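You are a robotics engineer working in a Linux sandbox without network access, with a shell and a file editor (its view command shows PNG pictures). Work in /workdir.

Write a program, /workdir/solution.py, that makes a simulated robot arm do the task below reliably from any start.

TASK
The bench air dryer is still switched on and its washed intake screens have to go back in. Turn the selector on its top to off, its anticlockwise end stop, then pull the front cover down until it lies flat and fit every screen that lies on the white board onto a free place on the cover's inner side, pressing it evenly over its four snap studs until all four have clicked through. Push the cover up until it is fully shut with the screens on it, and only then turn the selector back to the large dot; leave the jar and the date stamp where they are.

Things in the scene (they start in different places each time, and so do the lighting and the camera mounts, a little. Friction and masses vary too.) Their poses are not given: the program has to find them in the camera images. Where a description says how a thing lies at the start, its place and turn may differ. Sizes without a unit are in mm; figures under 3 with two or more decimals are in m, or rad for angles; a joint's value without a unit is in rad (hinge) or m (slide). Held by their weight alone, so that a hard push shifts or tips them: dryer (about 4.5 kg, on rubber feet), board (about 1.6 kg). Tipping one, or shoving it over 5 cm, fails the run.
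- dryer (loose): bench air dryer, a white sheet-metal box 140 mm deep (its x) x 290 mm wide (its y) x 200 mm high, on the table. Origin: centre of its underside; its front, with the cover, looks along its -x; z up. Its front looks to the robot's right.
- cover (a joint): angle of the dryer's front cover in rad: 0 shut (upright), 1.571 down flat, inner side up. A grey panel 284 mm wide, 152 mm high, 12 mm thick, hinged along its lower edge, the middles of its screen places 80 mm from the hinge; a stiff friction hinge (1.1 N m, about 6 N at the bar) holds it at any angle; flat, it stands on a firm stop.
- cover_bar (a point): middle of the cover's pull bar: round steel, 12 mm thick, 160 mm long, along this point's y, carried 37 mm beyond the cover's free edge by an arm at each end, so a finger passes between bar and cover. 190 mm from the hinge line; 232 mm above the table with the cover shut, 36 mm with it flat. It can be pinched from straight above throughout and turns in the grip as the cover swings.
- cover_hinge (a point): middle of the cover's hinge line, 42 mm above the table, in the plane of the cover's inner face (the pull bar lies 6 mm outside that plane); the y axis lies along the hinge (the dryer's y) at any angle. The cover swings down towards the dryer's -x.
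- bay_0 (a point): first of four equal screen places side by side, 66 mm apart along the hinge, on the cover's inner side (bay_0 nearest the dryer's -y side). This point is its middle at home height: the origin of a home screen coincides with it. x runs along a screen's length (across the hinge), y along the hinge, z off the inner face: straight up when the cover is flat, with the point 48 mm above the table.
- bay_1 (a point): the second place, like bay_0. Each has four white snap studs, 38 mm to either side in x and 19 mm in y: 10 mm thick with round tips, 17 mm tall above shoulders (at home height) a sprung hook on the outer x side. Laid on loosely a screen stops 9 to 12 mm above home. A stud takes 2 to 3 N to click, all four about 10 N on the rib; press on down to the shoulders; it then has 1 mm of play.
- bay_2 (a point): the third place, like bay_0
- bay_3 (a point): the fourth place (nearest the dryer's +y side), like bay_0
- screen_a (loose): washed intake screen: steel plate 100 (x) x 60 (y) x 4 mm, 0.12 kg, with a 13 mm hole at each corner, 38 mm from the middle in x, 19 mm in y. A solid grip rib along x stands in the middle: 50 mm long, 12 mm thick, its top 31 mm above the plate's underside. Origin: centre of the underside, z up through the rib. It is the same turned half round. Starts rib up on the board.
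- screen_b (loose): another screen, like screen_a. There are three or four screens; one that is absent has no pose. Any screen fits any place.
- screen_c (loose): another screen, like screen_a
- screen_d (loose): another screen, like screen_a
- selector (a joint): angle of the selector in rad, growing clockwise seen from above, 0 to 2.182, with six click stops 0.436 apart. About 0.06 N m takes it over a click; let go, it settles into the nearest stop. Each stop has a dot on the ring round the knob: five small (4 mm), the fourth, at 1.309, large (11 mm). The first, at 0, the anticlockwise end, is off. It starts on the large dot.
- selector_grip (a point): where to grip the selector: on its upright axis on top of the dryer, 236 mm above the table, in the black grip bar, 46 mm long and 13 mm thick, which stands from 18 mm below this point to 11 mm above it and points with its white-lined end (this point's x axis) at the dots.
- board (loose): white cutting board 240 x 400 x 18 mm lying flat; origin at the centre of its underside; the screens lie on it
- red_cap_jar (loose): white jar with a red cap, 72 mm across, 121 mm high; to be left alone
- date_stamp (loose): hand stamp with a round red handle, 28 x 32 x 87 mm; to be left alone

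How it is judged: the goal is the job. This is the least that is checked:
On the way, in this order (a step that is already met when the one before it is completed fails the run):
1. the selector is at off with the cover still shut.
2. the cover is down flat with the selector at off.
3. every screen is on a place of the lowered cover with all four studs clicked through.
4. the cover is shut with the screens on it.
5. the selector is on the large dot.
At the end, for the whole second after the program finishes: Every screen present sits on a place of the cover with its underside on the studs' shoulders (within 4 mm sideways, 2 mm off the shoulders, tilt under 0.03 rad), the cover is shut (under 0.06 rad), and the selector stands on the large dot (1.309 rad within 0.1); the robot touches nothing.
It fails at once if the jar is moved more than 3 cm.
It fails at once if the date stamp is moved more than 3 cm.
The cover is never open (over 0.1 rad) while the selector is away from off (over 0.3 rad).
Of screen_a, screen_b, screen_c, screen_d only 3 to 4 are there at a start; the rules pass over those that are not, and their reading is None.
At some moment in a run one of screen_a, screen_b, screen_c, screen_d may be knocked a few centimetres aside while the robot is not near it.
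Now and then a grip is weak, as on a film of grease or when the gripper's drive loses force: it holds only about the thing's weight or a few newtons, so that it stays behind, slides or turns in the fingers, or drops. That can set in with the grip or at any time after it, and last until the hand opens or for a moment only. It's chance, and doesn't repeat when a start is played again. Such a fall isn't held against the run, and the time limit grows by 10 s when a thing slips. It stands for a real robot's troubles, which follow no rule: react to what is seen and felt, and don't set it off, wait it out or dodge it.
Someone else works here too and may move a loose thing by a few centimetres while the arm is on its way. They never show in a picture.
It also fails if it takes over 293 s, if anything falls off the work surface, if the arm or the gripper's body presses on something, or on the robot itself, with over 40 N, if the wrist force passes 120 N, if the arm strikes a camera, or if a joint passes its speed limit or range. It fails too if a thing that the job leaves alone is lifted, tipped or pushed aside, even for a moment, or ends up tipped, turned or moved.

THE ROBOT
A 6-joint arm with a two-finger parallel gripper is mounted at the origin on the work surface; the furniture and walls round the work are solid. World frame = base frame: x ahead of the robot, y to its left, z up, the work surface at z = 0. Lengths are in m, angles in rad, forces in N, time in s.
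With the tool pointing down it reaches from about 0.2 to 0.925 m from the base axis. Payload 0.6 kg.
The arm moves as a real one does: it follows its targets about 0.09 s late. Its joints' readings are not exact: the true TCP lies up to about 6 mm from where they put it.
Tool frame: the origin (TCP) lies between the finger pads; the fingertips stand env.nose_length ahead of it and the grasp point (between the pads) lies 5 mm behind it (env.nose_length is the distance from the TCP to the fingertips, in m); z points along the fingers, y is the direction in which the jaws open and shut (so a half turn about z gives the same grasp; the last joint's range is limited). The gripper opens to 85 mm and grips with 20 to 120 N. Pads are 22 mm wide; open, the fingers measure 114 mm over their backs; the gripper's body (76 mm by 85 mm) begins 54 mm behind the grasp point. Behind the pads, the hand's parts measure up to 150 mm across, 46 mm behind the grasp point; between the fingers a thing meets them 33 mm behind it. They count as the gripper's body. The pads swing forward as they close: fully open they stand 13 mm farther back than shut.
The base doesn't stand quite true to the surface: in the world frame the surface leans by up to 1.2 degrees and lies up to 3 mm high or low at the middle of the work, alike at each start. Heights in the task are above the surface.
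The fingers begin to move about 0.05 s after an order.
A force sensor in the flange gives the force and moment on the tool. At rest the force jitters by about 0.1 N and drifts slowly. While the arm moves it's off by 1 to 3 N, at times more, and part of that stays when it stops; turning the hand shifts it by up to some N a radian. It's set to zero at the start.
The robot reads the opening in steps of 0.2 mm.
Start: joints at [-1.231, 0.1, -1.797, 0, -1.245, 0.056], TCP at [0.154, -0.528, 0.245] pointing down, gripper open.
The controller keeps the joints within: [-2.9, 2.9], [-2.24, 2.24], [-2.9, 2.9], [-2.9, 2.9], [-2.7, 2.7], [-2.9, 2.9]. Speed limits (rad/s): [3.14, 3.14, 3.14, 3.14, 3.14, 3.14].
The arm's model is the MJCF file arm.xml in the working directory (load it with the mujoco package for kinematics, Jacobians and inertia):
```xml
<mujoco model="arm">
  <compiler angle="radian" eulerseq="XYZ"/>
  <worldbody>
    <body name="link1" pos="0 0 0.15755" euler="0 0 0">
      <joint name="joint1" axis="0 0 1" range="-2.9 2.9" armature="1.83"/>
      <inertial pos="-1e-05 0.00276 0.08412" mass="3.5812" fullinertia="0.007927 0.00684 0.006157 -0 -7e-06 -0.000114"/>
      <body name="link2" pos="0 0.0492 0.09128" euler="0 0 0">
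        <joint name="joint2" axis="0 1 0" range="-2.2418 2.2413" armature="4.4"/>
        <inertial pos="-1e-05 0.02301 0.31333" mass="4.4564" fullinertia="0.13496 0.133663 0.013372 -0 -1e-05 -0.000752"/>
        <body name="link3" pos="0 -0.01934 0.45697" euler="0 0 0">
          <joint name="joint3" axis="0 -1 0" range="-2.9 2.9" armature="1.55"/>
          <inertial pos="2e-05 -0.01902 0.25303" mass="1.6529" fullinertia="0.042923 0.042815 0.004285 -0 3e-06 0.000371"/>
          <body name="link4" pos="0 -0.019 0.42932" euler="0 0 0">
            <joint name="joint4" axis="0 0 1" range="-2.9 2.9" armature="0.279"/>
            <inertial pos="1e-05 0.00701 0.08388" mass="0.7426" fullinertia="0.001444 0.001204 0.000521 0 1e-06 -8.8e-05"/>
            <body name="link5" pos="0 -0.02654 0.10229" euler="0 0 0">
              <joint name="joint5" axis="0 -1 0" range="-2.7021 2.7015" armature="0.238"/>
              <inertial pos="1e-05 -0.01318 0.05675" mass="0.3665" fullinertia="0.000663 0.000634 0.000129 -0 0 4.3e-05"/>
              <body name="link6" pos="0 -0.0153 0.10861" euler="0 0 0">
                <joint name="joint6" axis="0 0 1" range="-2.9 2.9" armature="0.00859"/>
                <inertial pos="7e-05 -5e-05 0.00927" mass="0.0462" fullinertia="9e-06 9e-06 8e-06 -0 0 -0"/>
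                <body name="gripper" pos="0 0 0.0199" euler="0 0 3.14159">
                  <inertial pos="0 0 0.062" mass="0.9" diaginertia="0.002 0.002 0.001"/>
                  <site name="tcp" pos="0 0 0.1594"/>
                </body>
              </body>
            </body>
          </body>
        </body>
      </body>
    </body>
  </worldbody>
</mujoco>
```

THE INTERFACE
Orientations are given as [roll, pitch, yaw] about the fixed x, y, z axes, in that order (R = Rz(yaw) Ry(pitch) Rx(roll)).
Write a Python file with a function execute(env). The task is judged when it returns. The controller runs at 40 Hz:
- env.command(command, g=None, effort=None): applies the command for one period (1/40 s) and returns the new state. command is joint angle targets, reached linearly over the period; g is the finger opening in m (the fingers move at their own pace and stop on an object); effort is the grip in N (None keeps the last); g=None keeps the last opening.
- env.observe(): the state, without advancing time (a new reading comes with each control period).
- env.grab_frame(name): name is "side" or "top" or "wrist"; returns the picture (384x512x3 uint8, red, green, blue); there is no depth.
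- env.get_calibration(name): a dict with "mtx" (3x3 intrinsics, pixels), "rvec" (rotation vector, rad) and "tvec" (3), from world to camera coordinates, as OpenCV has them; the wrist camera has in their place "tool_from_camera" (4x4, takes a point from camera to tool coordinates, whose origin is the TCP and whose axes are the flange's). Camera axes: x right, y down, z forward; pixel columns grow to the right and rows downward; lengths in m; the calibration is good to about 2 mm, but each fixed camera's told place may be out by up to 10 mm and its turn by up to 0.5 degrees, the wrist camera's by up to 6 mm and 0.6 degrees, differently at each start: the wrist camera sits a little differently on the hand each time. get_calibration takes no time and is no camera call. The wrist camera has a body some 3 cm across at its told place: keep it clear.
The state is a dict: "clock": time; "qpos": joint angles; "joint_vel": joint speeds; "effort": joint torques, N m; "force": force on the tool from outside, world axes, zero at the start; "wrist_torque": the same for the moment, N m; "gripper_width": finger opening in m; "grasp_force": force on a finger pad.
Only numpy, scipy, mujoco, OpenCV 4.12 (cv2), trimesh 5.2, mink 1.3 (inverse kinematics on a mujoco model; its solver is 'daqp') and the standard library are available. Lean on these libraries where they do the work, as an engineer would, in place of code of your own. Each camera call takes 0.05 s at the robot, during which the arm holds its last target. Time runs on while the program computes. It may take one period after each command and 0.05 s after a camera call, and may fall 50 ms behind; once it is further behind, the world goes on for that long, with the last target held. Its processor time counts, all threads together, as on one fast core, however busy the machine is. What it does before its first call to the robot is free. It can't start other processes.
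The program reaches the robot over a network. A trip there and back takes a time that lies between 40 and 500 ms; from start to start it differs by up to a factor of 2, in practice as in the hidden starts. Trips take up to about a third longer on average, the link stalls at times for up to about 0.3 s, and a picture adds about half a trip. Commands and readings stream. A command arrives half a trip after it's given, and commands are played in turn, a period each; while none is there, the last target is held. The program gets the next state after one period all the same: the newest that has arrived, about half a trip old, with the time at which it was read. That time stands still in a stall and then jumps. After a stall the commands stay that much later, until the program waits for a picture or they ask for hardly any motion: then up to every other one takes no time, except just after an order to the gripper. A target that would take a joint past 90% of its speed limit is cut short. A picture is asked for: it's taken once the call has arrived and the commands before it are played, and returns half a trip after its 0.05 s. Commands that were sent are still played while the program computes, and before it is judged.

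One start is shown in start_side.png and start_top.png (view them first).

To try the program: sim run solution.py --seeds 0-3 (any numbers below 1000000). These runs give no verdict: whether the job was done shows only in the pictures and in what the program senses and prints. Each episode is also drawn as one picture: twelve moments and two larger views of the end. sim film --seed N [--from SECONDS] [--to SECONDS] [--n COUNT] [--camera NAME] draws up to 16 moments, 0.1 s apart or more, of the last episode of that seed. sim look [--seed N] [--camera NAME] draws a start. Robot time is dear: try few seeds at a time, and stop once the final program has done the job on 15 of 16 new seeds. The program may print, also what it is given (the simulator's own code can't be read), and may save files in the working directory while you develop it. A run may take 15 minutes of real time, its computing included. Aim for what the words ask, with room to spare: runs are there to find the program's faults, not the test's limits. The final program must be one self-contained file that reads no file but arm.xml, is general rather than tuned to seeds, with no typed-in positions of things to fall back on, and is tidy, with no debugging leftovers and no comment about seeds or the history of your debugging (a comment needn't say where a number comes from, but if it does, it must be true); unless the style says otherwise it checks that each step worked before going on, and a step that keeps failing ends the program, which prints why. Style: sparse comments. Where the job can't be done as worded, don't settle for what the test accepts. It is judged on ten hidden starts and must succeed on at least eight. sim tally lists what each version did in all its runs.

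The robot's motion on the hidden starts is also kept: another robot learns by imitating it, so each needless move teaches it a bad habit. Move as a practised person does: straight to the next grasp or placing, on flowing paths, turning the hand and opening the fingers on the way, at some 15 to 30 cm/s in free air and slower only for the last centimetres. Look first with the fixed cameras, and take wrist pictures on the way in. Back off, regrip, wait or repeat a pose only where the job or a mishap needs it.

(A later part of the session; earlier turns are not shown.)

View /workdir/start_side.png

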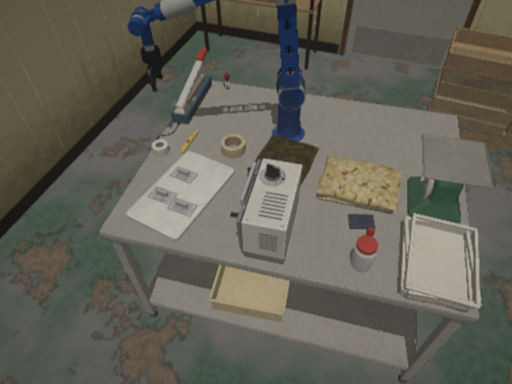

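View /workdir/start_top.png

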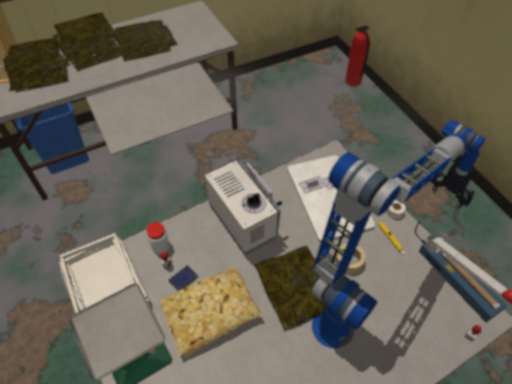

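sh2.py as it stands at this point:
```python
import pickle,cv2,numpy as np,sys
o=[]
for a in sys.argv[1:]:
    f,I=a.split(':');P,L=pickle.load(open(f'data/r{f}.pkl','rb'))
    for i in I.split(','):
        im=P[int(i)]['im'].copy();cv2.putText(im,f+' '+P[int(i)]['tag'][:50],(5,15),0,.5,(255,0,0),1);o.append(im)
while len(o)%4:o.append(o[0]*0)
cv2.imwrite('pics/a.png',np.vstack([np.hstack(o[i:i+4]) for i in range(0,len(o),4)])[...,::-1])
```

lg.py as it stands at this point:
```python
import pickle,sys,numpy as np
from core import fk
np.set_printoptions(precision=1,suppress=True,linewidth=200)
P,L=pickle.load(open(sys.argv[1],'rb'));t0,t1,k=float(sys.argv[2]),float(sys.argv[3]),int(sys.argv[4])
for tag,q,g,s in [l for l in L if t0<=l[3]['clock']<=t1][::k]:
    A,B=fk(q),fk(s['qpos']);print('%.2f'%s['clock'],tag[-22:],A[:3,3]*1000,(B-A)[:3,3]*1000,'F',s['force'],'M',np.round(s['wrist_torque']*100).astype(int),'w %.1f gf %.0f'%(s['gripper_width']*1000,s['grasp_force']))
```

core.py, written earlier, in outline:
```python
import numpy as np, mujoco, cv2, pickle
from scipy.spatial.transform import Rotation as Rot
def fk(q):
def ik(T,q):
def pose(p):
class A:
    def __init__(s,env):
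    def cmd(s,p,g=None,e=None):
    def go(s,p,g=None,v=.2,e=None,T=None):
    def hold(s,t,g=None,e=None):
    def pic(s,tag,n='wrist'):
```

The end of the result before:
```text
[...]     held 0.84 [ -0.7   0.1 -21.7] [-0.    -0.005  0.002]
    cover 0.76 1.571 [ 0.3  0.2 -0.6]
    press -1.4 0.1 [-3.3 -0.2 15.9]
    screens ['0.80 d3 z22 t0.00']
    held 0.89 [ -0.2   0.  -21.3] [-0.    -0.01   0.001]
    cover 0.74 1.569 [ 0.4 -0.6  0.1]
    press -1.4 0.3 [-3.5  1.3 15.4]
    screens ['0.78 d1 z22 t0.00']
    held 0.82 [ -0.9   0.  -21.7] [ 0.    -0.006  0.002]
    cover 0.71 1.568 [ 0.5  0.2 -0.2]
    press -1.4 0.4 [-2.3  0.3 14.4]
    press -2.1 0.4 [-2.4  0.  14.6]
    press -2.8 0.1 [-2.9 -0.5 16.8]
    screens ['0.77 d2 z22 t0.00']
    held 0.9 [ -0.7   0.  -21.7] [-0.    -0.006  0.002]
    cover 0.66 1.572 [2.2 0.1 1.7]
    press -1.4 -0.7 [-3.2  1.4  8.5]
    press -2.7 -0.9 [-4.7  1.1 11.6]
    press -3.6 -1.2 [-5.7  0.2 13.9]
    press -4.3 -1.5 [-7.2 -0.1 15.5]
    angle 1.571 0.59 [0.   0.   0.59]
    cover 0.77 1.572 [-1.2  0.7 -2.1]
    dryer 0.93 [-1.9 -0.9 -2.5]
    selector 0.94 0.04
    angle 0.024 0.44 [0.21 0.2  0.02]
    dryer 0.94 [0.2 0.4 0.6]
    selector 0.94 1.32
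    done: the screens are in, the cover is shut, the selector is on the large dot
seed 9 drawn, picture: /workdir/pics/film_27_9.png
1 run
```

```bash
cd /workdir; python sh2.py 0503:2,3,5,6,7,8,9,10 3485:2 5124:2 2480:2,13; python lg.py data/r0503.pkl 17.5 25 6
```

View /workdir/pics/a.png

```text
17.50 swing_cover/move [ 516.6 -113.1  165.7] [-0.2 27.6 24.6] F [-2.   5.5  5.2] M [123  77 -11] w 10.3 gf 43
17.65 swing_cover/move [ 516.5 -127.9  145. ] [-0.2 23.8 27.4] F [-2.1  5.   4.1] M [110  83  -6] w 10.3 gf 43
17.80 swing_cover/move [ 516.5 -139.9  122.5] [-0.1 19.9 29.8] F [-1.5  4.5  6.8] M [110  77  -8] w 10.3 gf 44
17.95 swing_cover/move [ 516.5 -148.7   98.6] [-0.1 15.6 31.8] F [-3.2  4.   6.6] M [103  83  -8] w 10.3 gf 44
18.10 swing_cover/move [ 516.4 -154.3   73.8] [-0.1 10.9 33.2] F [-2.8  3.5  5.3] M [93 73 -8] w 10.3 gf 45
18.25 swing_cover/move [ 516.5 -156.4   52.8] [-0.1  5.9 29.6] F [-1.6  3.1  5.2] M [66 75 -8] w 10.3 gf 46
18.40 swing_cover/move [ 516.5 -156.6   45. ] [-0.   2.3 13.9] F [-1.   0.6  5.1] M [46 53 -8] w 10.3 gf 47
18.55 swing_cover/move [ 516.5 -156.7   39.3] [-0.   1.5  7.8] F [-0.7  2.2  5.6] M [82 53 -8] w 10.3 gf 47
18.70 swing_cover/move [ 516.5 -156.7   37. ] [0.  1.3 4.3] F [-1.   3.6  5.4] M [98 63 -8] w 10.3 gf 47
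18.85 swing_cover/settle [ 516.5 -156.7   37. ] [0.  1.3 0.7] F [-1.2  4.3  6.3] M [113  58  -9] w 10.3 gf 47
19.00 ing_cover/release/hold [ 516.5 -156.7   37. ] [0.  1.3 0.1] F [-1.3  5.6  5.1] M [114  55  -9] w 10.3 gf 48
19.15 ing_cover/release/hold [ 516.5 -156.7   37. ] [0.  1.3 0.1] F [-0.9  6.   5.2] M [99 45 -6] w 10.8 gf 28
19.30 wing_cover/travel/move [ 516.5 -156.7   38. ] [ 0.8 -0.5 -1. ] F [2.7 1.5 0.8] M [-1  1  2] w 31.4 gf 0
19.45 wing_cover/travel/move [ 516.4 -156.7   51.3] [  0.6  -0.7 -14.5] F [2.1 1.4 0.2] M [ 0 -1  0] w 31.9 gf 0
19.60 wing_cover/travel/move [ 516.5 -156.7   82.3] [ -1.2  -0.3 -38.7] F [ 2.1  0.9 -1.1] M [0 1 1] w 31.9 gf 0
19.75 wing_cover/travel/move [ 516.5 -156.7  104.6] [ -0.7  -0.3 -33.8] F [ 2.7  1.  -1.2] M [-1  1  0] w 31.9 gf 0
19.90 wing_cover/travel/move [ 516.5 -156.7  108.9] [ 0.9 -0.7 -8.7] F [ 2.2 -0.3  0.6] M [-1  1  0] w 31.9 gf 0
20.05 swing_cover/look/hold [ 516.5 -156.7  108.9] [ 0.7 -0.5  0.4] F [2.2 0.6 0.5] M [0 0 0] w 31.9 gf 0
20.68 ke/inspect/travel/move [ 517.5 -159.5  108.9] [-1.1  2.5 -0. ] F [ 2.2  1.2 -0.2] M [0 1 0] w 31.9 gf 0
20.83 ke/inspect/travel/move [ 522.5 -171.9  109. ] [-5.9 14.  -0.6] F [1.8 1.1 0.2] M [2 1 0] w 31.9 gf 0
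20.98 ke/inspect/travel/move [ 530.9 -192.9  109.2] [-10.3  26.   -0.5] F [1.4 1.7 1.1] M [4 2 2] w 31.9 gf 0
21.13 ke/inspect/travel/move [ 539.7 -215.2  109.5] [-11.4  29.1  -0.5] F [1.3 0.4 0.7] M [1 0 1] w 31.9 gf 0
21.28 ke/inspect/travel/move [ 548.6 -237.4  109.7] [-11.3  28.9  -0.6] F [1.9 0.8 0.6] M [0 0 1] w 31.9 gf 0
21.43 ke/inspect/travel/move [ 556.9 -258.2  109.4] [-10.8  27.4  -0.2] F [1.6 0.1 1.4] M [-1  0  1] w 31.9 gf 0
21.58 ke/inspect/travel/move [ 561.3 -269.3  102.5] [-6.5 16.8  6.7] F [ 0.6 -0.9 -0.2] M [-2 -2  0] w 31.9 gf 0
21.73 ke/inspect/travel/move [ 561.7 -270.1   91. ] [-1.   2.9 14. ] F [ 0.4 -1.   1.3] M [-4 -2  0] w 31.9 gf 0
21.88 take/inspect/look/hold [ 561.7 -270.1   89.7] [ 0.2 -0.   3.5] F [0.5 0.3 0.4] M [ 0 -1  1] w 31.9 gf 0
22.24 creens/take/grasp/move [ 561.9 -270.4   89.5] [-0.5  0.5 -0.3] F [ 0.6 -0.3  0.6] M [-1  0  0] w 31.9 gf 0
22.39 creens/take/grasp/move [ 566.7 -276.7   83.3] [-5.3  6.7  5.9] F [ 0.3 -0.2  0.4] M [0 0 0] w 31.9 gf 0
22.54 creens/take/grasp/move [ 570.9 -282.2   67.4] [-5.5  8.4 19.7] F [0.3 0.2 0.2] M [ 3  2 -1] w 31.9 gf 0
22.68 creens/take/grasp/move [ 571.1 -282.3   58.2] [ 0.   1.1 15.6] F [ 0.4 -1.   0.5] M [-3 -3  0] w 31.9 gf 0
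22.84 creens/take/grasp/move [ 571.1 -282.3   49.6] [ 0.  -0.1 10.5] F [ 1.  -0.5  0.1] M [ 0  0 -1] w 31.9 gf 0
23.00 creens/take/grasp/move [ 571.1 -282.3   43.5] [ 0.2 -0.2  8.5] F [-0.2 -0.1  1.1] M [-1 -1  0] w 31.9 gf 0
23.14 creens/take/grasp/grip [ 571.1 -282.3   43.1] [-0.1 -0.1  1.7] F [ 1.  -0.4  0.1] M [-1  0  0] w 31.9 gf 0
23.29 creens/take/grasp/grip [ 571.1 -282.3   43.1] [-0.2 -0.1 -0.2] F [ 0.4 -0.6  0.6] M [0 0 0] w 21.1 gf 0
23.45 ens/install/carry/move [ 571.1 -282.3   44.1] [ 0.  -0.2 -1. ] F [0.5 0.1 2.3] M [ 7 -1  1] w 10.6 gf 62
23.59 ens/install/carry/move [ 571.  -282.3   57.4] [  0.   -0.2 -14.3] F [ 1.  -0.1 -0.1] M [ 1 -3  1] w 10.6 gf 62
23.74 ens/install/carry/move [ 571.1 -282.3   88.4] [ -1.8   0.6 -39. ] F [ 0.8  0.8 -2.6] M [1 1 1] w 10.6 gf 62
23.89 ens/install/carry/move [ 571.  -275.5  110.6] [ -1.1  -6.5 -34. ] F [ 0.2  0.1 -0.2] M [ 0 -1  1] w 10.6 gf 62
24.03 ens/install/carry/move [ 570.8 -251.5  114.4] [  0.6 -28.8  -9.2] F [ 1.  -1.3 -0.1] M [-7 -1  0] w 10.6 gf 62
24.19 ens/install/carry/move [ 570.6 -217.   113.8] [  1.5 -45.    2.4] F [ 0.7 -0.7 -0.4] M [-6 -2  0] w 10.6 gf 62
24.34 ens/install/carry/move [ 570.3 -182.   113.2] [  0.6 -47.1   1.7] F [ 0.1 -0.6 -1.2] M [0 1 0] w 10.6 gf 62
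24.48 ens/install/carry/move [ 570.1 -147.   112.6] [  0.6 -48.5   1.6] F [-0.2  0.3 -0.4] M [-1  2  0] w 10.3 gf 65
24.64 ens/install/carry/move [ 569.8 -112.   112. ] [  0.7 -46.3   1.6] F [-1.8 -0.1 -2. ] M [ 0 -1 -1] w 10.3 gf 65
24.79 ens/install/carry/move [569.5 -77.4 111.4] [  0.7 -45.9   1.7] F [-0.7 -1.2  0.8] M [ 0 -2  0] w 10.3 gf 65
24.94 ens/install/carry/move [569.4 -52.8 111. ] [  0.6 -35.6   1.5] F [-0.5 -0.1 -1.3] M [1 0 0] w 10.3 gf 65
```

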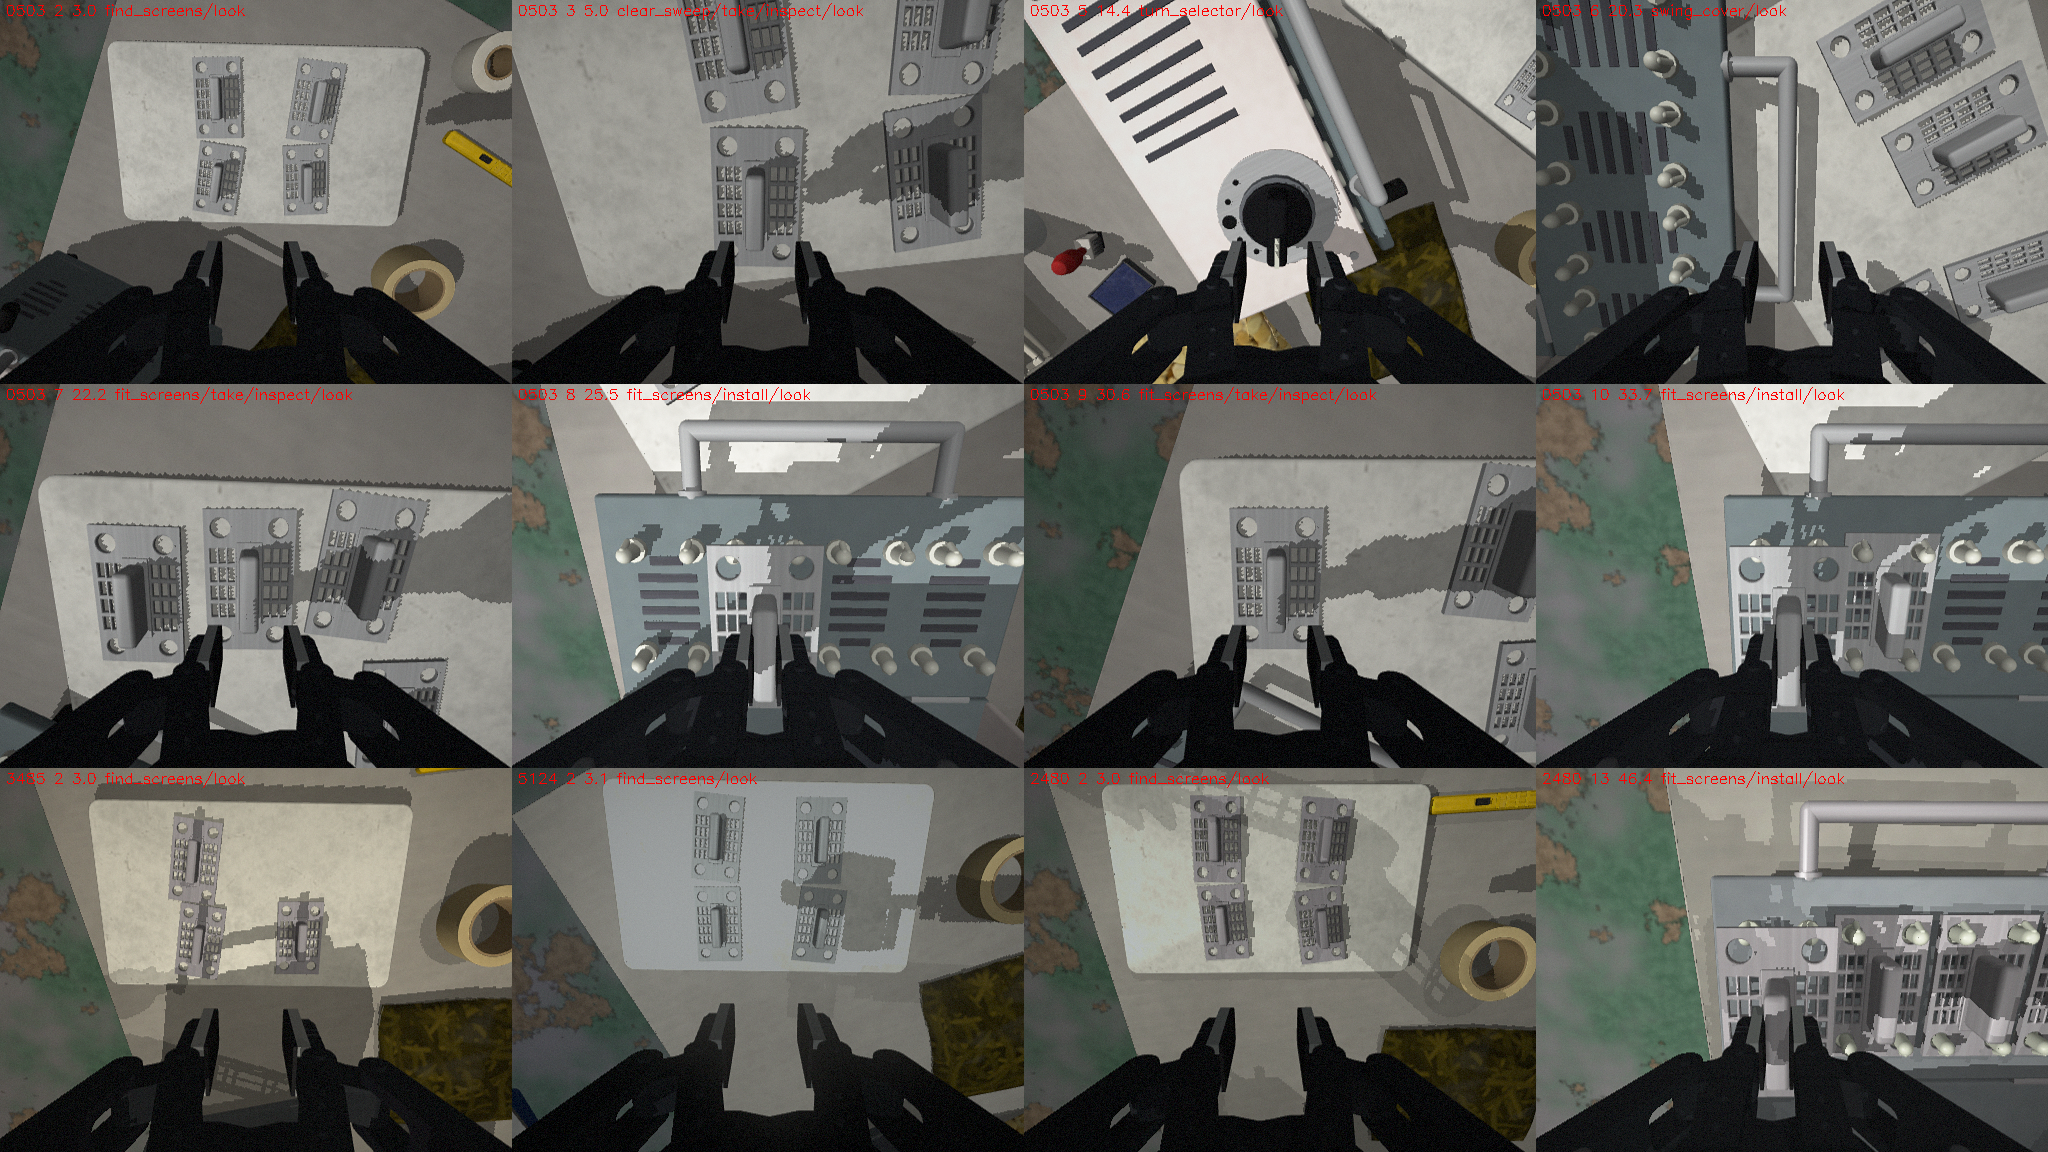

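```bash
cd /workdir; cat > t5.py <<'E'
import pickle,glob,numpy as np
from core import fk
np.set_printoptions(precision=1,suppress=True)
for f in sorted(glob.glob('data/r*.pkl')):
    P,L=pickle.load(open(f,'rb'));o=[]
    for a,b in zip(L,L[1:]):
        if a[0].endswith('swing_cover/grasp/grip') and not b[0].endswith('grip'):z=a[3]['force']
        if a[0].endswith('swing_cover/grasp/move') and b[0].endswith('grip'):z0=a[3]['force']
        if a[0].endswith('swing_cover/settle') and b[0].endswith('release/hold'):o.append(f"{a[3]['force']-z0} grip dz {z[2]-z0[2]:.1f} z={fk(a[1])[2,3]*1000:.0f} d={(fk(a[3]['qpos'])-fk(a[1]))[:3,3]*1000}")
    print(f[6:10],o)
E
python t5.py; sed -n '/^class Job/,$p' solution.py
```

```text
0503 ['[-3.8  3.7  5.3] grip dz 4.8 z=37 d=[0.  1.3 0.1]', '[-7.6 -9.   8.9] grip dz 2.4 z=235 d=[-0.6 -3.9  4.3]']
2480 ['[-1.6  3.1 10.2] grip dz 3.8 z=37 d=[1.  0.1 1.6]']
3030 ['[-4.4  4.9  9.2] grip dz 3.2 z=35 d=[0.1 1.1 1.1]', '[-7.3 -9.3 14.6] grip dz 3.3 z=236 d=[-0.3 -4.5  5.7]']
3485 ['[-2.8  3.6  9.5] grip dz 2.3 z=37 d=[0.7 0.1 1. ]', '[-5.5 -9.3  5.9] grip dz 4.2 z=237 d=[-0.2 -3.4  4.7]']
4822 ['[-2.1  3.6  8.7] grip dz 4.5 z=37 d=[1.4 0.5 1.4]', '[-11.1  -9.4  18.9] grip dz 2.1 z=237 d=[-1.6 -4.   4.2]']
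4901 ['[-2.7  4.4  9.6] grip dz 2.8 z=37 d=[0.7 0.7 0.5]', '[ -9.  -10.4  19.7] grip dz 3.5 z=237 d=[ 0.5 -5.2  5.5]', '[-1.5 -8.   1.5] grip dz 6.2 z=235 d=[ 0.4 -3.2 -0. ]', '[-1.2 -7.8  1.9] grip dz 5.6 z=235 d=[ 0.4 -2.8  0.1]']
5124 ['[-2.7  2.9  9.8] grip dz 3.5 z=37 d=[0.5 0.4 0.5]', '[-6.8 -9.6  9.5] grip dz 3.6 z=237 d=[-1.1 -3.9  4.2]']
5415 ['[-2.2  2.1  9.5] grip dz 3.6 z=37 d=[0.5 1.2 1.4]', '[ -6.4 -10.   18.8] grip dz 3.6 z=236 d=[ 0.4 -4.9  5.2]']
6957 ['[-3.3  4.5  9.7] grip dz 4.5 z=38 d=[0.2 1.  0.7]', '[-8.  -9.8 18.7] grip dz 1.9 z=236 d=[ 0.8 -5.1  5.5]']
class Job:
    def __init__(self, env):
        self.env = env
        self.arm = Arm(env, mujoco.MjModel.from_xml_path("arm.xml"))
        self.angle = SHUT  # of the cover
        self.filled = set()
        self.loose = []
        wrist = env.get_calibration("wrist")
        start = env.observe()["clock"]
        side_image, wrist_image = env.grab_frame("side"), env.grab_frame("wrist")
        self.lag = (env.observe()["clock"] - start) / 3 + 0.09
        self.K = wrist["mtx"]
        self.mount = calibrate_mount(wrist_image, self.K, wrist["tool_from_camera"])
        side = env.get_calibration("side")
        self.survey(View(side_image, side["mtx"], se3([*side["tvec"], *side["rvec"]])))

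    def run(self):
        self.find_screens()
        self.clear_sweep(0.008)
        self.check_screens(self.turn_selector(0.0))
        self.swing_cover(FLAT, look=self.clear_sweep(0.002))
        self.fit_screens()
        self.swing_cover(SHUT)
        self.turn_selector(RUN_ANGLE)

    # ---- seeing

    def survey(self, view):
        """Rough poses of the dryer and the board from a fixed camera."""
        dryer, score = view.search(DRYER, frame(0.55, 0, 0, np.pi / 2), (0.45, 0.25), 0.004,
                                   np.arange(-0.6, 0.61, 0.06))[0]
        if score < 0.4:
            raise Failure("the dryer is not to be seen")
        self.dryer = view.fit(DRYER, dryer, ON_BENCH, (2, 2))[0]
        self.board, score = view.search(BOARD, self.dryer @ frame(-0.4, 0, 0), (0.22, 0.25), 0.005,
                                        np.arange(-0.81, 0.82, 0.03))[0]
        print("survey", round(score, 2), self.dryer[:3, 3].round(3), round(self.lag, 2))  # DBG
        if score < 0.35:
            raise Failure("the board is not to be seen")

    def find_screens(self):
        """Look at the board from above, on the way to the dryer."""
        for height in (0.3, 0.36):
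            self.travel(self.board @ frame(0.04, 0, height, np.pi))
            view = self.look()
            board = view.search(BOARD, self.board, (0.05, 0.05), 0.003, np.arange(-0.08, 0.09, 0.02))[0][0]
            board, match = view.fit(BOARD, board, ON_BENCH)
            print("board", round(match, 2), ((board - self.board)[:2, 3] * 1000).round(1))  # DBG
            if match > 0.4:
                # Most of the fixed camera's error at the board is there at the dryer too.
                self.dryer = frame(*0.7 * (board - self.board)[:2, 3], 0) @ self.dryer
                self.board = level(board)
            self.loose = self.see_screens(view, self.board, (0.11, 0.17), 0.8)[:4]
            if len(self.loose) >= 3:
                return
        raise Failure("fewer than three screens are to be seen on the board")

    def look(self):
        self.arm.hold(0.15)
        image = self.env.grab_frame("wrist")
        self.arm.state = self.env.observe()
        tool = self.arm.actual @ FLIP
        view = View(image, self.K, inv(tool @ self.mount), LENS_K1)
        for side in (-1, 1):
            tip = view.project(at(tool, (0.008, side * self.arm.state["gripper_width"] / 2, 0.013)))
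            finger = [(-3, -4), (25, -4), (48, 36), (92, 43), (300, 170), (-50, 170), (-50, 103), (0, 103)]
            view.hide(tip + np.multiply(finger, (side, 1)))
        return view

    def cover(self, angle=None):
        return self.dryer @ frame(*HINGE) @ pitch(FLAT - (self.angle if angle is None else angle))

    def cover_edges(self, view, pose):
        return cover_model(at(inv(pose), view.eye), self.filled)

    def see_dryer(self, view):
        """Update the dryer's pose from its top."""
        knob = frame(*KNOB, 0.2)
        model = moved(inv(knob), DRYER)
        before = self.dryer @ knob
        found = view.search(DRYER, self.dryer, (0.07, 0.07), 0.0025, np.arange(-0.24, 0.25, 0.04), 3, 0.008)
        sigma = [0.01, 0.01, 0.005, 0.002, 0.002, 0.05]
        fit = best(view.fit(model, pose @ knob, sigma) for pose, _ in found)
        pose, match = view.polish(model, fit, sigma, (0.005, 0.005, 0, 0, 0, 0.035))
        print("dryer", round(match, 2), ((pose - before)[:3, 3] * 1000).round(1))  # DBG
        if match < 0.5:
            raise Failure("the dryer's top is not where it was")
        self.dryer = level(pose) @ inv(knob)

    def see_selector(self, view):
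        """The stop at which the selector stands, or None if its white line does not show."""
        pose, score = view.search(POINTER, self.dryer @ frame(*KNOB, 0.247, OFF_HEADING), (0.003, 0.003), 0.0007,
                                  -np.arange(-0.2, 2.4, 0.04))[0]
        print("selector", round(score, 2), round(OFF_HEADING - heading(inv(self.dryer) @ pose), 2))  # DBG
        if score < 0.65:
            return None
        return 0.4363 * round((OFF_HEADING - heading(inv(self.dryer) @ pose)) / 0.4363)

    def see_cover_angle(self, view):
        angles = np.arange(0, FLAT + 0.004, FLAT / 200)
        models = [self.cover_edges(view, self.cover(a)) for a in angles[::10]]
        scores = [view.match(models[round(i / 10)], self.cover(a)) for i, a in enumerate(angles)]
        scores = np.convolve(np.pad(scores, 1, "edge"), (0.25, 0.5, 0.25), "valid")
        print("angle", angles[scores.argmax()].round(3), scores.max().round(2), scores[[0, 1, -1]].round(2))  # DBG
        return SHUT if scores[angles < 0.04].max() > 0.6 * scores.max() else angles[scores.argmax()]

    def see_lowered_cover(self, view, scan=False):
        """Update the dryer's pose and the cover's angle from the cover's inner side."""
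        before = self.cover()
        middle = frame(BAYS[0][0], 0, 0)
        sigma = [0.005, 0.005, 0.002, 0.003, 0.03 if scan else 0.004, 0.03]

        def fit(start):
            model = self.cover_edges(view, start)
            pose, match = view.fit(model, start, sigma)
            explained = match * view.sees(at(pose, model[:, :3])).sum()
            return pose, explained * (1 - apart(pose @ middle, before @ middle)), match

        found = view.search(moved(inv(middle), self.cover_edges(view, before)), before @ middle, (0.05, 0.05),
                            0.0025, np.arange(-0.16, 0.17, 0.04), 3, 0.012)
        starts = [before] + [pose @ inv(middle) for pose, _ in found]
        if scan:
            starts.append(self.cover(self.see_cover_angle(view)))
        first = best(map(fit, starts))
        # The bays repeat, so a fit that is one bay off looks nearly as good.
        pose, _, match = best([first] + [fit(first[0] @ frame(0, dy, 0)) for dy in (-0.066, 0.066)])
        angle = FLAT - np.arcsin(np.clip(-pose[2, 0], -1, 1))
        print("cover", round(match, 2), round(angle, 3), ((pose - before)[:3, 3] * 1000).round(1))  # DBG
        if match < 0.35:
            raise Failure("the cover is not where it was")
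        self.angle = FLAT if angle > FLAT - 0.05 else angle
        yaw = np.arctan2(-pose[0, 1], pose[1, 1])
        self.dryer = frame(*(pose @ middle)[:3, 3], yaw) @ inv(frame(*HINGE) @ pitch(FLAT - self.angle) @ middle)

    def see_screens(self, view, near, half, turn=1.6, fallen=False):
        """The loose screens within `half` of the pose `near`; fallen ones may lie at any height and tilt."""
        floor, turns = self.dryer[2, 3], np.arange(-turn, turn + 0.01, 0.08)
        count = 6 if max(half) > 0.1 else 3
        flat = [0.005, 0.005, 0.002, 0.004, 0.004, 0.08], (0.003, 0.003, 0, 0, 0, 0.06)
        free = [0.005, 0.005, 0.01, 0.15, 0.15, 0.08], (0.003, 0.003, 0.008, 0.2, 0.15, 0)
        tries = [(SCREEN_ON_WHITE, 0.018, flat), (SCREEN, 0.018, flat)]
        if fallen:
            tries += [(SCREEN, 0, flat), (SCREEN, 0.015, free), (SCREEN, 0.04, free), (SCREEN, 0.06, free)]
        taken = [self.cover() @ frame(*BAYS[i]) for i in self.filled]
        fits = []
        for model, z, (sigma, nudge) in tries:
            for start, _ in view.search(model, at_height(level(near), floor + z), half, 0.002, turns, count, 0.03):
                if any(apart(start, pose) < 0.02 and match > 0.8 for pose, match in fits):
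                    continue
                fit = view.fit(SCREEN, start, sigma, (6, 4, 3, 2))
                if view.sees(at(fit[0], SCREEN[:, :3])).mean() > 0.5:
                    pose, match = view.polish(SCREEN, fit, sigma, nudge)
                    if all(norm((pose - bay)[:3, 3]) > 0.012 for bay in taken):
                        fits.append((pose, match - 0.05 * (sigma is free[0])))
        screens = []
        dbg = []  # DBG
        for pose, match in sorted(fits, key=lambda fit: -fit[1]):
            if all(apart(pose, other) > 0.045 for other in screens):  # DBG
                dbg.append("%.2f d%.0f z%.0f t%.2f" % (match, apart(pose, near) * 1000, pose[2, 3] * 1000, tilt(pose)))  # DBG
            if match > 0.55 and all(apart(pose, other) > 0.045 for other in screens):
                screens.append(pose if tilt(pose) > 0.07 else level(pose))
        print("screens", dbg[:len(screens) + 2])  # DBG
        return screens

    def see_screen(self, view, near, reach, fallen=False):
        screens = [] if fallen else self.see_screens(view, near, (0.012, 0.012), 0.16)
        screens = screens or self.see_screens(view, near, (reach, reach), fallen=fallen)
        return min(screens, key=lambda screen: apart(screen, near), default=None)

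    def see_held(self, view, held):
        """The carried screen's pose in the hand frame, or None; hides it in the view."""
        hand = self.arm.actual
        sigma = [0.003, 0.001, 0.003, 0.005, 0.05, 0.008]
        pose, match = view.fit(SCREEN, hand @ held, sigma, (5, 3, 2, 2))
        if match < 0.6:
            rib = frame(0, 0, 0.02)
            starts = [hand @ frame(dx, 0, dz) @ held @ rib @ pitch(a) @ inv(rib) for dx in (-0.004, 0, 0.004)
                      for dz in (0, -0.005, -0.01, -0.015) for a in (-0.3, -0.15, 0, 0.15, 0.3)]
            slipped = best(view.fit(SCREEN, start, sigma, (6, 3, 2)) for start in starts)
            if slipped[1] > match + 0.2:
                pose, match = slipped
        view.hide(view.project(at(pose, [(x * 0.052, y * 0.032, 0.003) for x, y in ((-1, -1), (1, -1), (1, 1), (-1, 1))])))
        pose = inv(hand) @ pose
        print("held", round(match, 2), (pose[:3, 3] * 1000).round(1), Rotation.from_matrix(pose[:3, :3]).as_rotvec().round(3))  # DBG
        if match < 0.4:
            return None
        return pose if tilt(pose) > 0.06 else level(pose)

    def check_screens(self, view):
        """Update the screens in front of the cover from a picture taken above the dryer."""
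        for i, expected in enumerate(self.loose):
            if self.sweep_gap(at(expected, PLATE)) < 0.05:
                screen = self.see_screen(view, expected, 0.04)
                if screen is not None:
                    self.loose[i] = screen

    # ---- moving

    def travel(self, goal, height=0.0, blend=0.03):
        """Take the open hand to a pose, at `height` or more on the way and round the dryer's front."""
        here = self.arm.pose
        z = max(height, min(here[2, 3], goal[2, 3]))
        route = [here] + [at_height(pose, z) for pose in (here, goal) if pose[2, 3] < z - 0.002] + [goal]
        (x0, _, z0), (x1, _, z1) = at(inv(self.dryer), [here[:3, 3], goal[:3, 3]])
        if max(z0, z1) > 0.27 and min(z0, z1) < 0.25 and min(x0, x1) < -0.2 < max(x0, x1):
            a, b = (np.r_[pose[:3, 3], heading(pose)] for pose in (here, goal))
            corner = at_height(frame(*a + (b - a) * (x0 + 0.2) / (x0 - x1)), max(a[2], b[2]))
            route.insert(len(route) - 1 if z1 > z0 else 1, corner)
            blend = 0.06
        self.arm.move(*route[1:], opening=OPEN, blend=blend)

    def grasp(self, pose, depth, effort):
        """Lower the open fingers `depth` round a bar or rib and close them; backs off if that goes wrong."""
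        arm, zero = self.arm, self.arm.state["force"]

        def free():
            return arm.state["force"][2] - zero[2] < 10

        landed = arm.move(pose @ frame(0, 0, depth + 0.012), pose, opening=OPEN, provided=free, blend=0.015,
                          slow=min(0.06, 0.012 / self.lag), last=depth)
        if landed is None:
            if arm.grip(effort) and norm(arm.state["force"] - zero) < 22:
                return True
            arm.release()
        print("the fingers missed their grip")
        arm.move(pose @ frame(0, 0, depth + 0.012))
        return False

    # ---- selector

    def on_knob(self, angle, z=0.243):
        return self.dryer @ frame(*KNOB, z, OFF_HEADING - angle + np.pi)

    def on_bar(self, angle, above=0.004):
        return frame(*at(self.cover(angle), BAR + (0, 0.02, 0)) + above * UP, heading(self.dryer) - np.pi / 2)

    def turn_selector(self, goal):
        """Gives the picture that shows the selector at its goal."""
        arm, angle = self.arm, RUN_ANGLE - goal
        for attempt in range(TRIES + 1):
            self.travel(self.on_knob(angle, 0.288), 0.28 if arm.pose[2, 3] > 0.2 and self.near_dryer() else 0.1)
            view = self.look()
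            self.see_dryer(view)
            seen = self.see_selector(view)
            if seen is not None and abs(seen - goal) < 0.1:
                return view
            if attempt == TRIES:
                raise Failure("the selector is not seen to stand at its stop")
            if seen is None:
                continue
            angle = seen
            if goal > 0 and angle < 0.1:
                self.angle = self.see_cover_angle(view)
                if self.angle != SHUT:
                    self.swing_cover(SHUT, look=False)
                    continue
            if self.grasp(self.on_knob(angle), 0.018, 30):
                zero = arm.state["force"]
                arm.move(self.on_knob(goal), speed=0.24, provided=lambda: norm(arm.state["force"] - zero) < 25)
                arm.hold(0.1)
                arm.release()
                angle = OFF_HEADING - heading(inv(self.dryer) @ arm.pose @ frame(0, 0, 0, np.pi))

    def near_dryer(self):
        return at(inv(self.dryer), self.arm.pose[:3, 3])[0] > -0.2

    # ---- cover

    def swing_cover(self, goal, look=True):
        arm = self.arm
        for attempt in range(TRIES + 1):
            if look or attempt:
                hover = raised(self.on_bar(self.angle), 0.07 if self.angle > 0.6 else 0.05)
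                self.travel(hover, hover[2, 3] if self.angle > 0.1 or self.near_dryer() else 0.1)
                view = self.look()
                if self.angle > 0.6:
                    self.see_lowered_cover(view, scan=True)
                else:
                    self.see_dryer(view)
                    self.angle = self.see_cover_angle(view)
                if abs(self.angle - goal) < 0.03:
                    return
            if attempt == TRIES:
                raise Failure("the cover does not swing to its end")
            # The bar rolls towards the fingertips as the cover rises, so that grip starts deeper.
            end, above = (FLAT + 0.01, 0.004) if goal == FLAT else (SHUT - 0.016, 0.001)
            if not self.grasp(self.on_bar(self.angle, above), 0.022 if self.angle < 0.6 else 0.02, 40):
                continue
            zero = arm.state["force"]

            def following():
                return arm.holding() and norm(arm.state["force"] - zero) < 35

            arc = [self.on_bar(*p) for p in np.linspace((self.angle, above), (end, 0.004), 16)[1:]]
            lost = arm.move(*arc, speed=0.17, slow=0.04, provided=following)
            if lost is None:
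                arm.settle()
                lost = None if following() else arm.actual
            arm.release()
            if lost is None:
                self.angle = goal
                if goal == SHUT:
                    return
            else:
                print("the cover did not follow the hand")
                x, _, z = at(inv(self.dryer), lost[:3, 3]) - HINGE
                self.angle = np.clip(np.arctan2(-x, z), SHUT, FLAT)

    # ---- screens

    def sweep_gap(self, points):
        """Distance from points on the bench to the lowered cover and its bar."""
        p = at(inv(self.cover(FLAT)), points)
        return np.minimum(gap_to_box(p, (-0.076, 0), (0.076, 0.142)), gap_to_box(p, (-0.17, 0), (0.026, 0.086)))

    def in_the_way(self, screen, margin):
        rib, fingers = at(screen, patch(0.025, 0.006)), at(screen, patch(0.011, 0.031))
        hand = gap_to_box(at(inv(self.on_bar(FLAT)), rib), (0, 0), (0.012, 0.031))
        return min(self.sweep_gap(rib), self.sweep_gap(fingers), hand) < margin

    def free_place(self, near):
        """The nearest place on the board that is clear of the cover and of the other screens."""
        yaw = heading(self.board)
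        places = [frame(*at(self.board, (x, y, 0))[:2], self.dryer[2, 3] + 0.018, yaw)
                  for x in np.arange(-0.08, 0.081, 0.01) for y in np.arange(-0.18, 0.181, 0.01)]
        for place in sorted(places, key=lambda place: apart(place, near)):
            plate = at(place, PLATE)
            if (self.sweep_gap(plate) > 0.015 and not self.in_the_way(place, 0.02)
                    and all(gap_to_box(at(inv(other), plate), (0, 0), (0.05, 0.03)) > 0.014 for other in self.loose)):
                return place
        raise Failure("the board has no free place for a screen")

    def facing_out(self, screen):
        """Of a screen's two equal poses, the one that keeps the camera away from the dryer."""
        outward = heading(self.dryer) + np.pi + 0.25
        return screen if np.cos(heading(screen) - outward) > 0 else screen @ frame(0, 0, 0, np.pi)

    def inspect(self, expected):
        """Look at a screen from just above; gives its pose, or None if it is not there."""
        fallen = not self.on_board(expected)
        hover = self.facing_out(level(expected)) @ frame(0 if fallen else -0.015, 0, 0.08 if fallen else 0.07)
        over_cover = self.angle > 1 and min(self.sweep_gap(p[None, :3, 3]) for p in (self.arm.pose, hover)) < 0.03
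        self.travel(hover, 0.11 if over_cover else 0.08)
        return self.see_screen(self.look(), expected, 0.065, fallen)

    def carry(self, screen, goal):
        """Lift the gripped screen and take the hand to `goal`; gives the place of a drop, else None."""
        start, via = self.arm.pose, []
        if self.angle == FLAT and screen[2, 3] < 0.03 and self.sweep_gap(at(screen, PLATE)) < 0.003:
            out = -self.dryer[:3, 0]
            slide = next(d for d in np.arange(0, 0.2, 0.005) if self.sweep_gap(at(screen, PLATE) + d * out) > 0.006)
            via = [raised(start, 0.003), frame(*slide * out + 0.003 * UP) @ start]
            self.arm.move(*via, speed=0.08, blend=0.003)
            start = via[-1]
        z = max(self.dryer[2, 3] + (CARRY if self.angle == FLAT else 0.058) + 0.021, start[2, 3] + 0.02)
        via = [at_height(start, z + 0.004)] + ([at_height(goal, z)] if goal[2, 3] < z - 0.01 else [])
        return self.arm.move(*via, goal, provided=self.arm.holding, blend=0.02, speed=0.25,
                             slow=0.06 if len(via) > 1 else None)

    def put_down(self, screen, place):
        place = self.facing_out(place)
        lost = self.carry(screen, place @ frame(0, 0, 0.0215))
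        self.arm.release()
        return place if lost is None else self.fell(lost)

    def find_fallen(self, near):
        """Look from higher up for a screen that is not where it should be."""
        local = at(inv(self.dryer), near[:3, 3])
        for dx, dy in ((0, 0), (0, 0.07), (0, -0.07), (-0.1, 0)):
            spot = self.dryer @ frame(min(local[0] + dx, -0.17), local[1] + dy, 0.19, np.pi)
            self.travel(spot, 0.12)
            view = self.look()
            for other in self.loose:
                view.hide(view.project(at(other, [(x * 0.04, y * 0.02, 0.004) for x, y in ((-1, -1), (1, -1), (1, 1), (-1, 1))])))
            screen = self.see_screen(view, spot, 0.11, fallen=True)
            if screen is not None:
                return screen
        raise Failure("a screen is lost, or does not lie rib up")

    def on_board(self, screen):
        return (tilt(screen) < 0.05 and abs(screen[2, 3] - self.dryer[2, 3] - 0.018) < 0.008
                and (abs(at(inv(self.board), screen[:3, 3])[:2]) < (0.11, 0.19)).all())

    def take(self, index):
        """Grip a screen by its rib; gives its pose."""
        expected = self.loose.pop(index)
        for _ in range(TRIES):
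            screen = self.inspect(expected)
            if screen is None:
                expected = self.find_fallen(expected)
                continue
            for i, other in enumerate(self.loose):
                if apart(other, screen) < min(0.045, apart(expected, screen)):
                    self.loose[i] = expected
            expected = self.facing_out(screen)
            if self.grasp(expected @ frame(0, 0, 0.021), 0.024, 60):
                return expected
        raise Failure("a screen cannot be gripped")

    def fell(self, hand):
        """Where to look for a screen that left the fingers with the hand at this pose."""
        print("a screen slipped from the fingers")
        x, y, _ = at(inv(self.dryer), hand[:3, 3])
        return self.dryer @ frame(min(x, -0.155), y, 0.04, heading(inv(self.dryer) @ hand))

    def clear_sweep(self, margin):
        """Move aside the screens on which the cover would come down; true if there were any."""
        for count in range(2 * TRIES):
            blocking = [i for i, screen in enumerate(self.loose) if self.in_the_way(screen, margin)]
            if not blocking:
                return count > 0
            screen = self.take(min(blocking, key=lambda i: apart(self.loose[i], self.arm.pose)))
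            self.loose.append(self.put_down(screen, self.free_place(screen)))
        raise Failure("the cover's way cannot be cleared")

    def press(self, home):
        """Press the held screen down to the hand pose `home`; true if it reaches the shoulders."""
        arm = self.arm
        zero = arm.state["force"]
        arm.move(raised(home, 0.028), raised(home, 0.017), speed=0.12, blend=0.01)
        speed, depth = np.clip(0.005 / self.lag, 0.008, 0.025), 0.017

        def force():
            return arm.state["force"] - zero

        while depth > -0.001 and force()[2] < 20 and norm(force()[:2]) < 18:
            depth -= speed * DT
            arm.step(raised(home, depth))
        arm.settle()
        for _ in range(5):
            print("press", round(depth * 1000, 1), round((arm.actual - home)[2, 3] * 1000, 1), force().round(1))  # DBG
            if force()[2] > 15 or depth < -0.008:
                break
            depth -= np.clip((19 - force()[2]) / 8000, 0.0007, 0.002)
            arm.move(raised(home, depth))
            arm.hold(self.lag - 0.1)
            arm.settle()
        return force()[2] > 15 and (arm.actual - home)[2, 3] < 0.003

    def install(self, screen):
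        """Take the gripped screen to a free bay and press it home; gives its pose if it ends up loose."""
        arm = self.arm
        bay = min(set(range(4)) - self.filled, key=lambda i: apart(self.cover() @ frame(*BAYS[i]), screen))
        held = frame(0, 0, -0.021)

        def home():
            return self.cover() @ frame(*BAYS[bay], np.pi) @ inv(held)

        lost = self.carry(screen, raised(home(), CARRY - 0.048))
        for _ in range(TRIES):
            if lost is not None:
                break
            view = self.look()
            held = self.see_held(view, held) if arm.holding() else None
            if held is None:
                lost = arm.pose
                break
            before = home()
            self.see_lowered_cover(view)
            if apart(home(), before) < 0.015:
                if self.press(home()) and arm.holding():
                    arm.move(raised(arm.pose, 0.0005 + (arm.actual - arm.pose)[2, 3]))
                    arm.release()
                    self.filled.add(bay)
                    return None
                arm.move(raised(arm.pose, 0.025), speed=0.1)
            lost = arm.move(raised(home(), CARRY - 0.048), provided=arm.holding)
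        else:
            raise Failure("a screen does not go onto its studs")
        arm.release()
        return self.fell(lost)

    def fit_screens(self):
        for _ in range(4 + 2 * TRIES):
            if not self.loose:
                return

            def cost(i):
                screen = self.loose[i]
                covered = self.sweep_gap(at(screen, PLATE)) < 0.003
                return apart(screen, self.arm.pose) + (covered if self.on_board(screen) else -1)

            left = self.install(self.take(min(range(len(self.loose)), key=cost)))
            if left is not None:
                self.loose.append(left)
        if self.loose:
            raise Failure("the screens keep slipping")


def execute(env):
    try:
        Job(env).run()
        print("done: the screens are in, the cover is shut, the selector is on the large dot")
    except Failure as failure:
        print("stopped:", failure)
```

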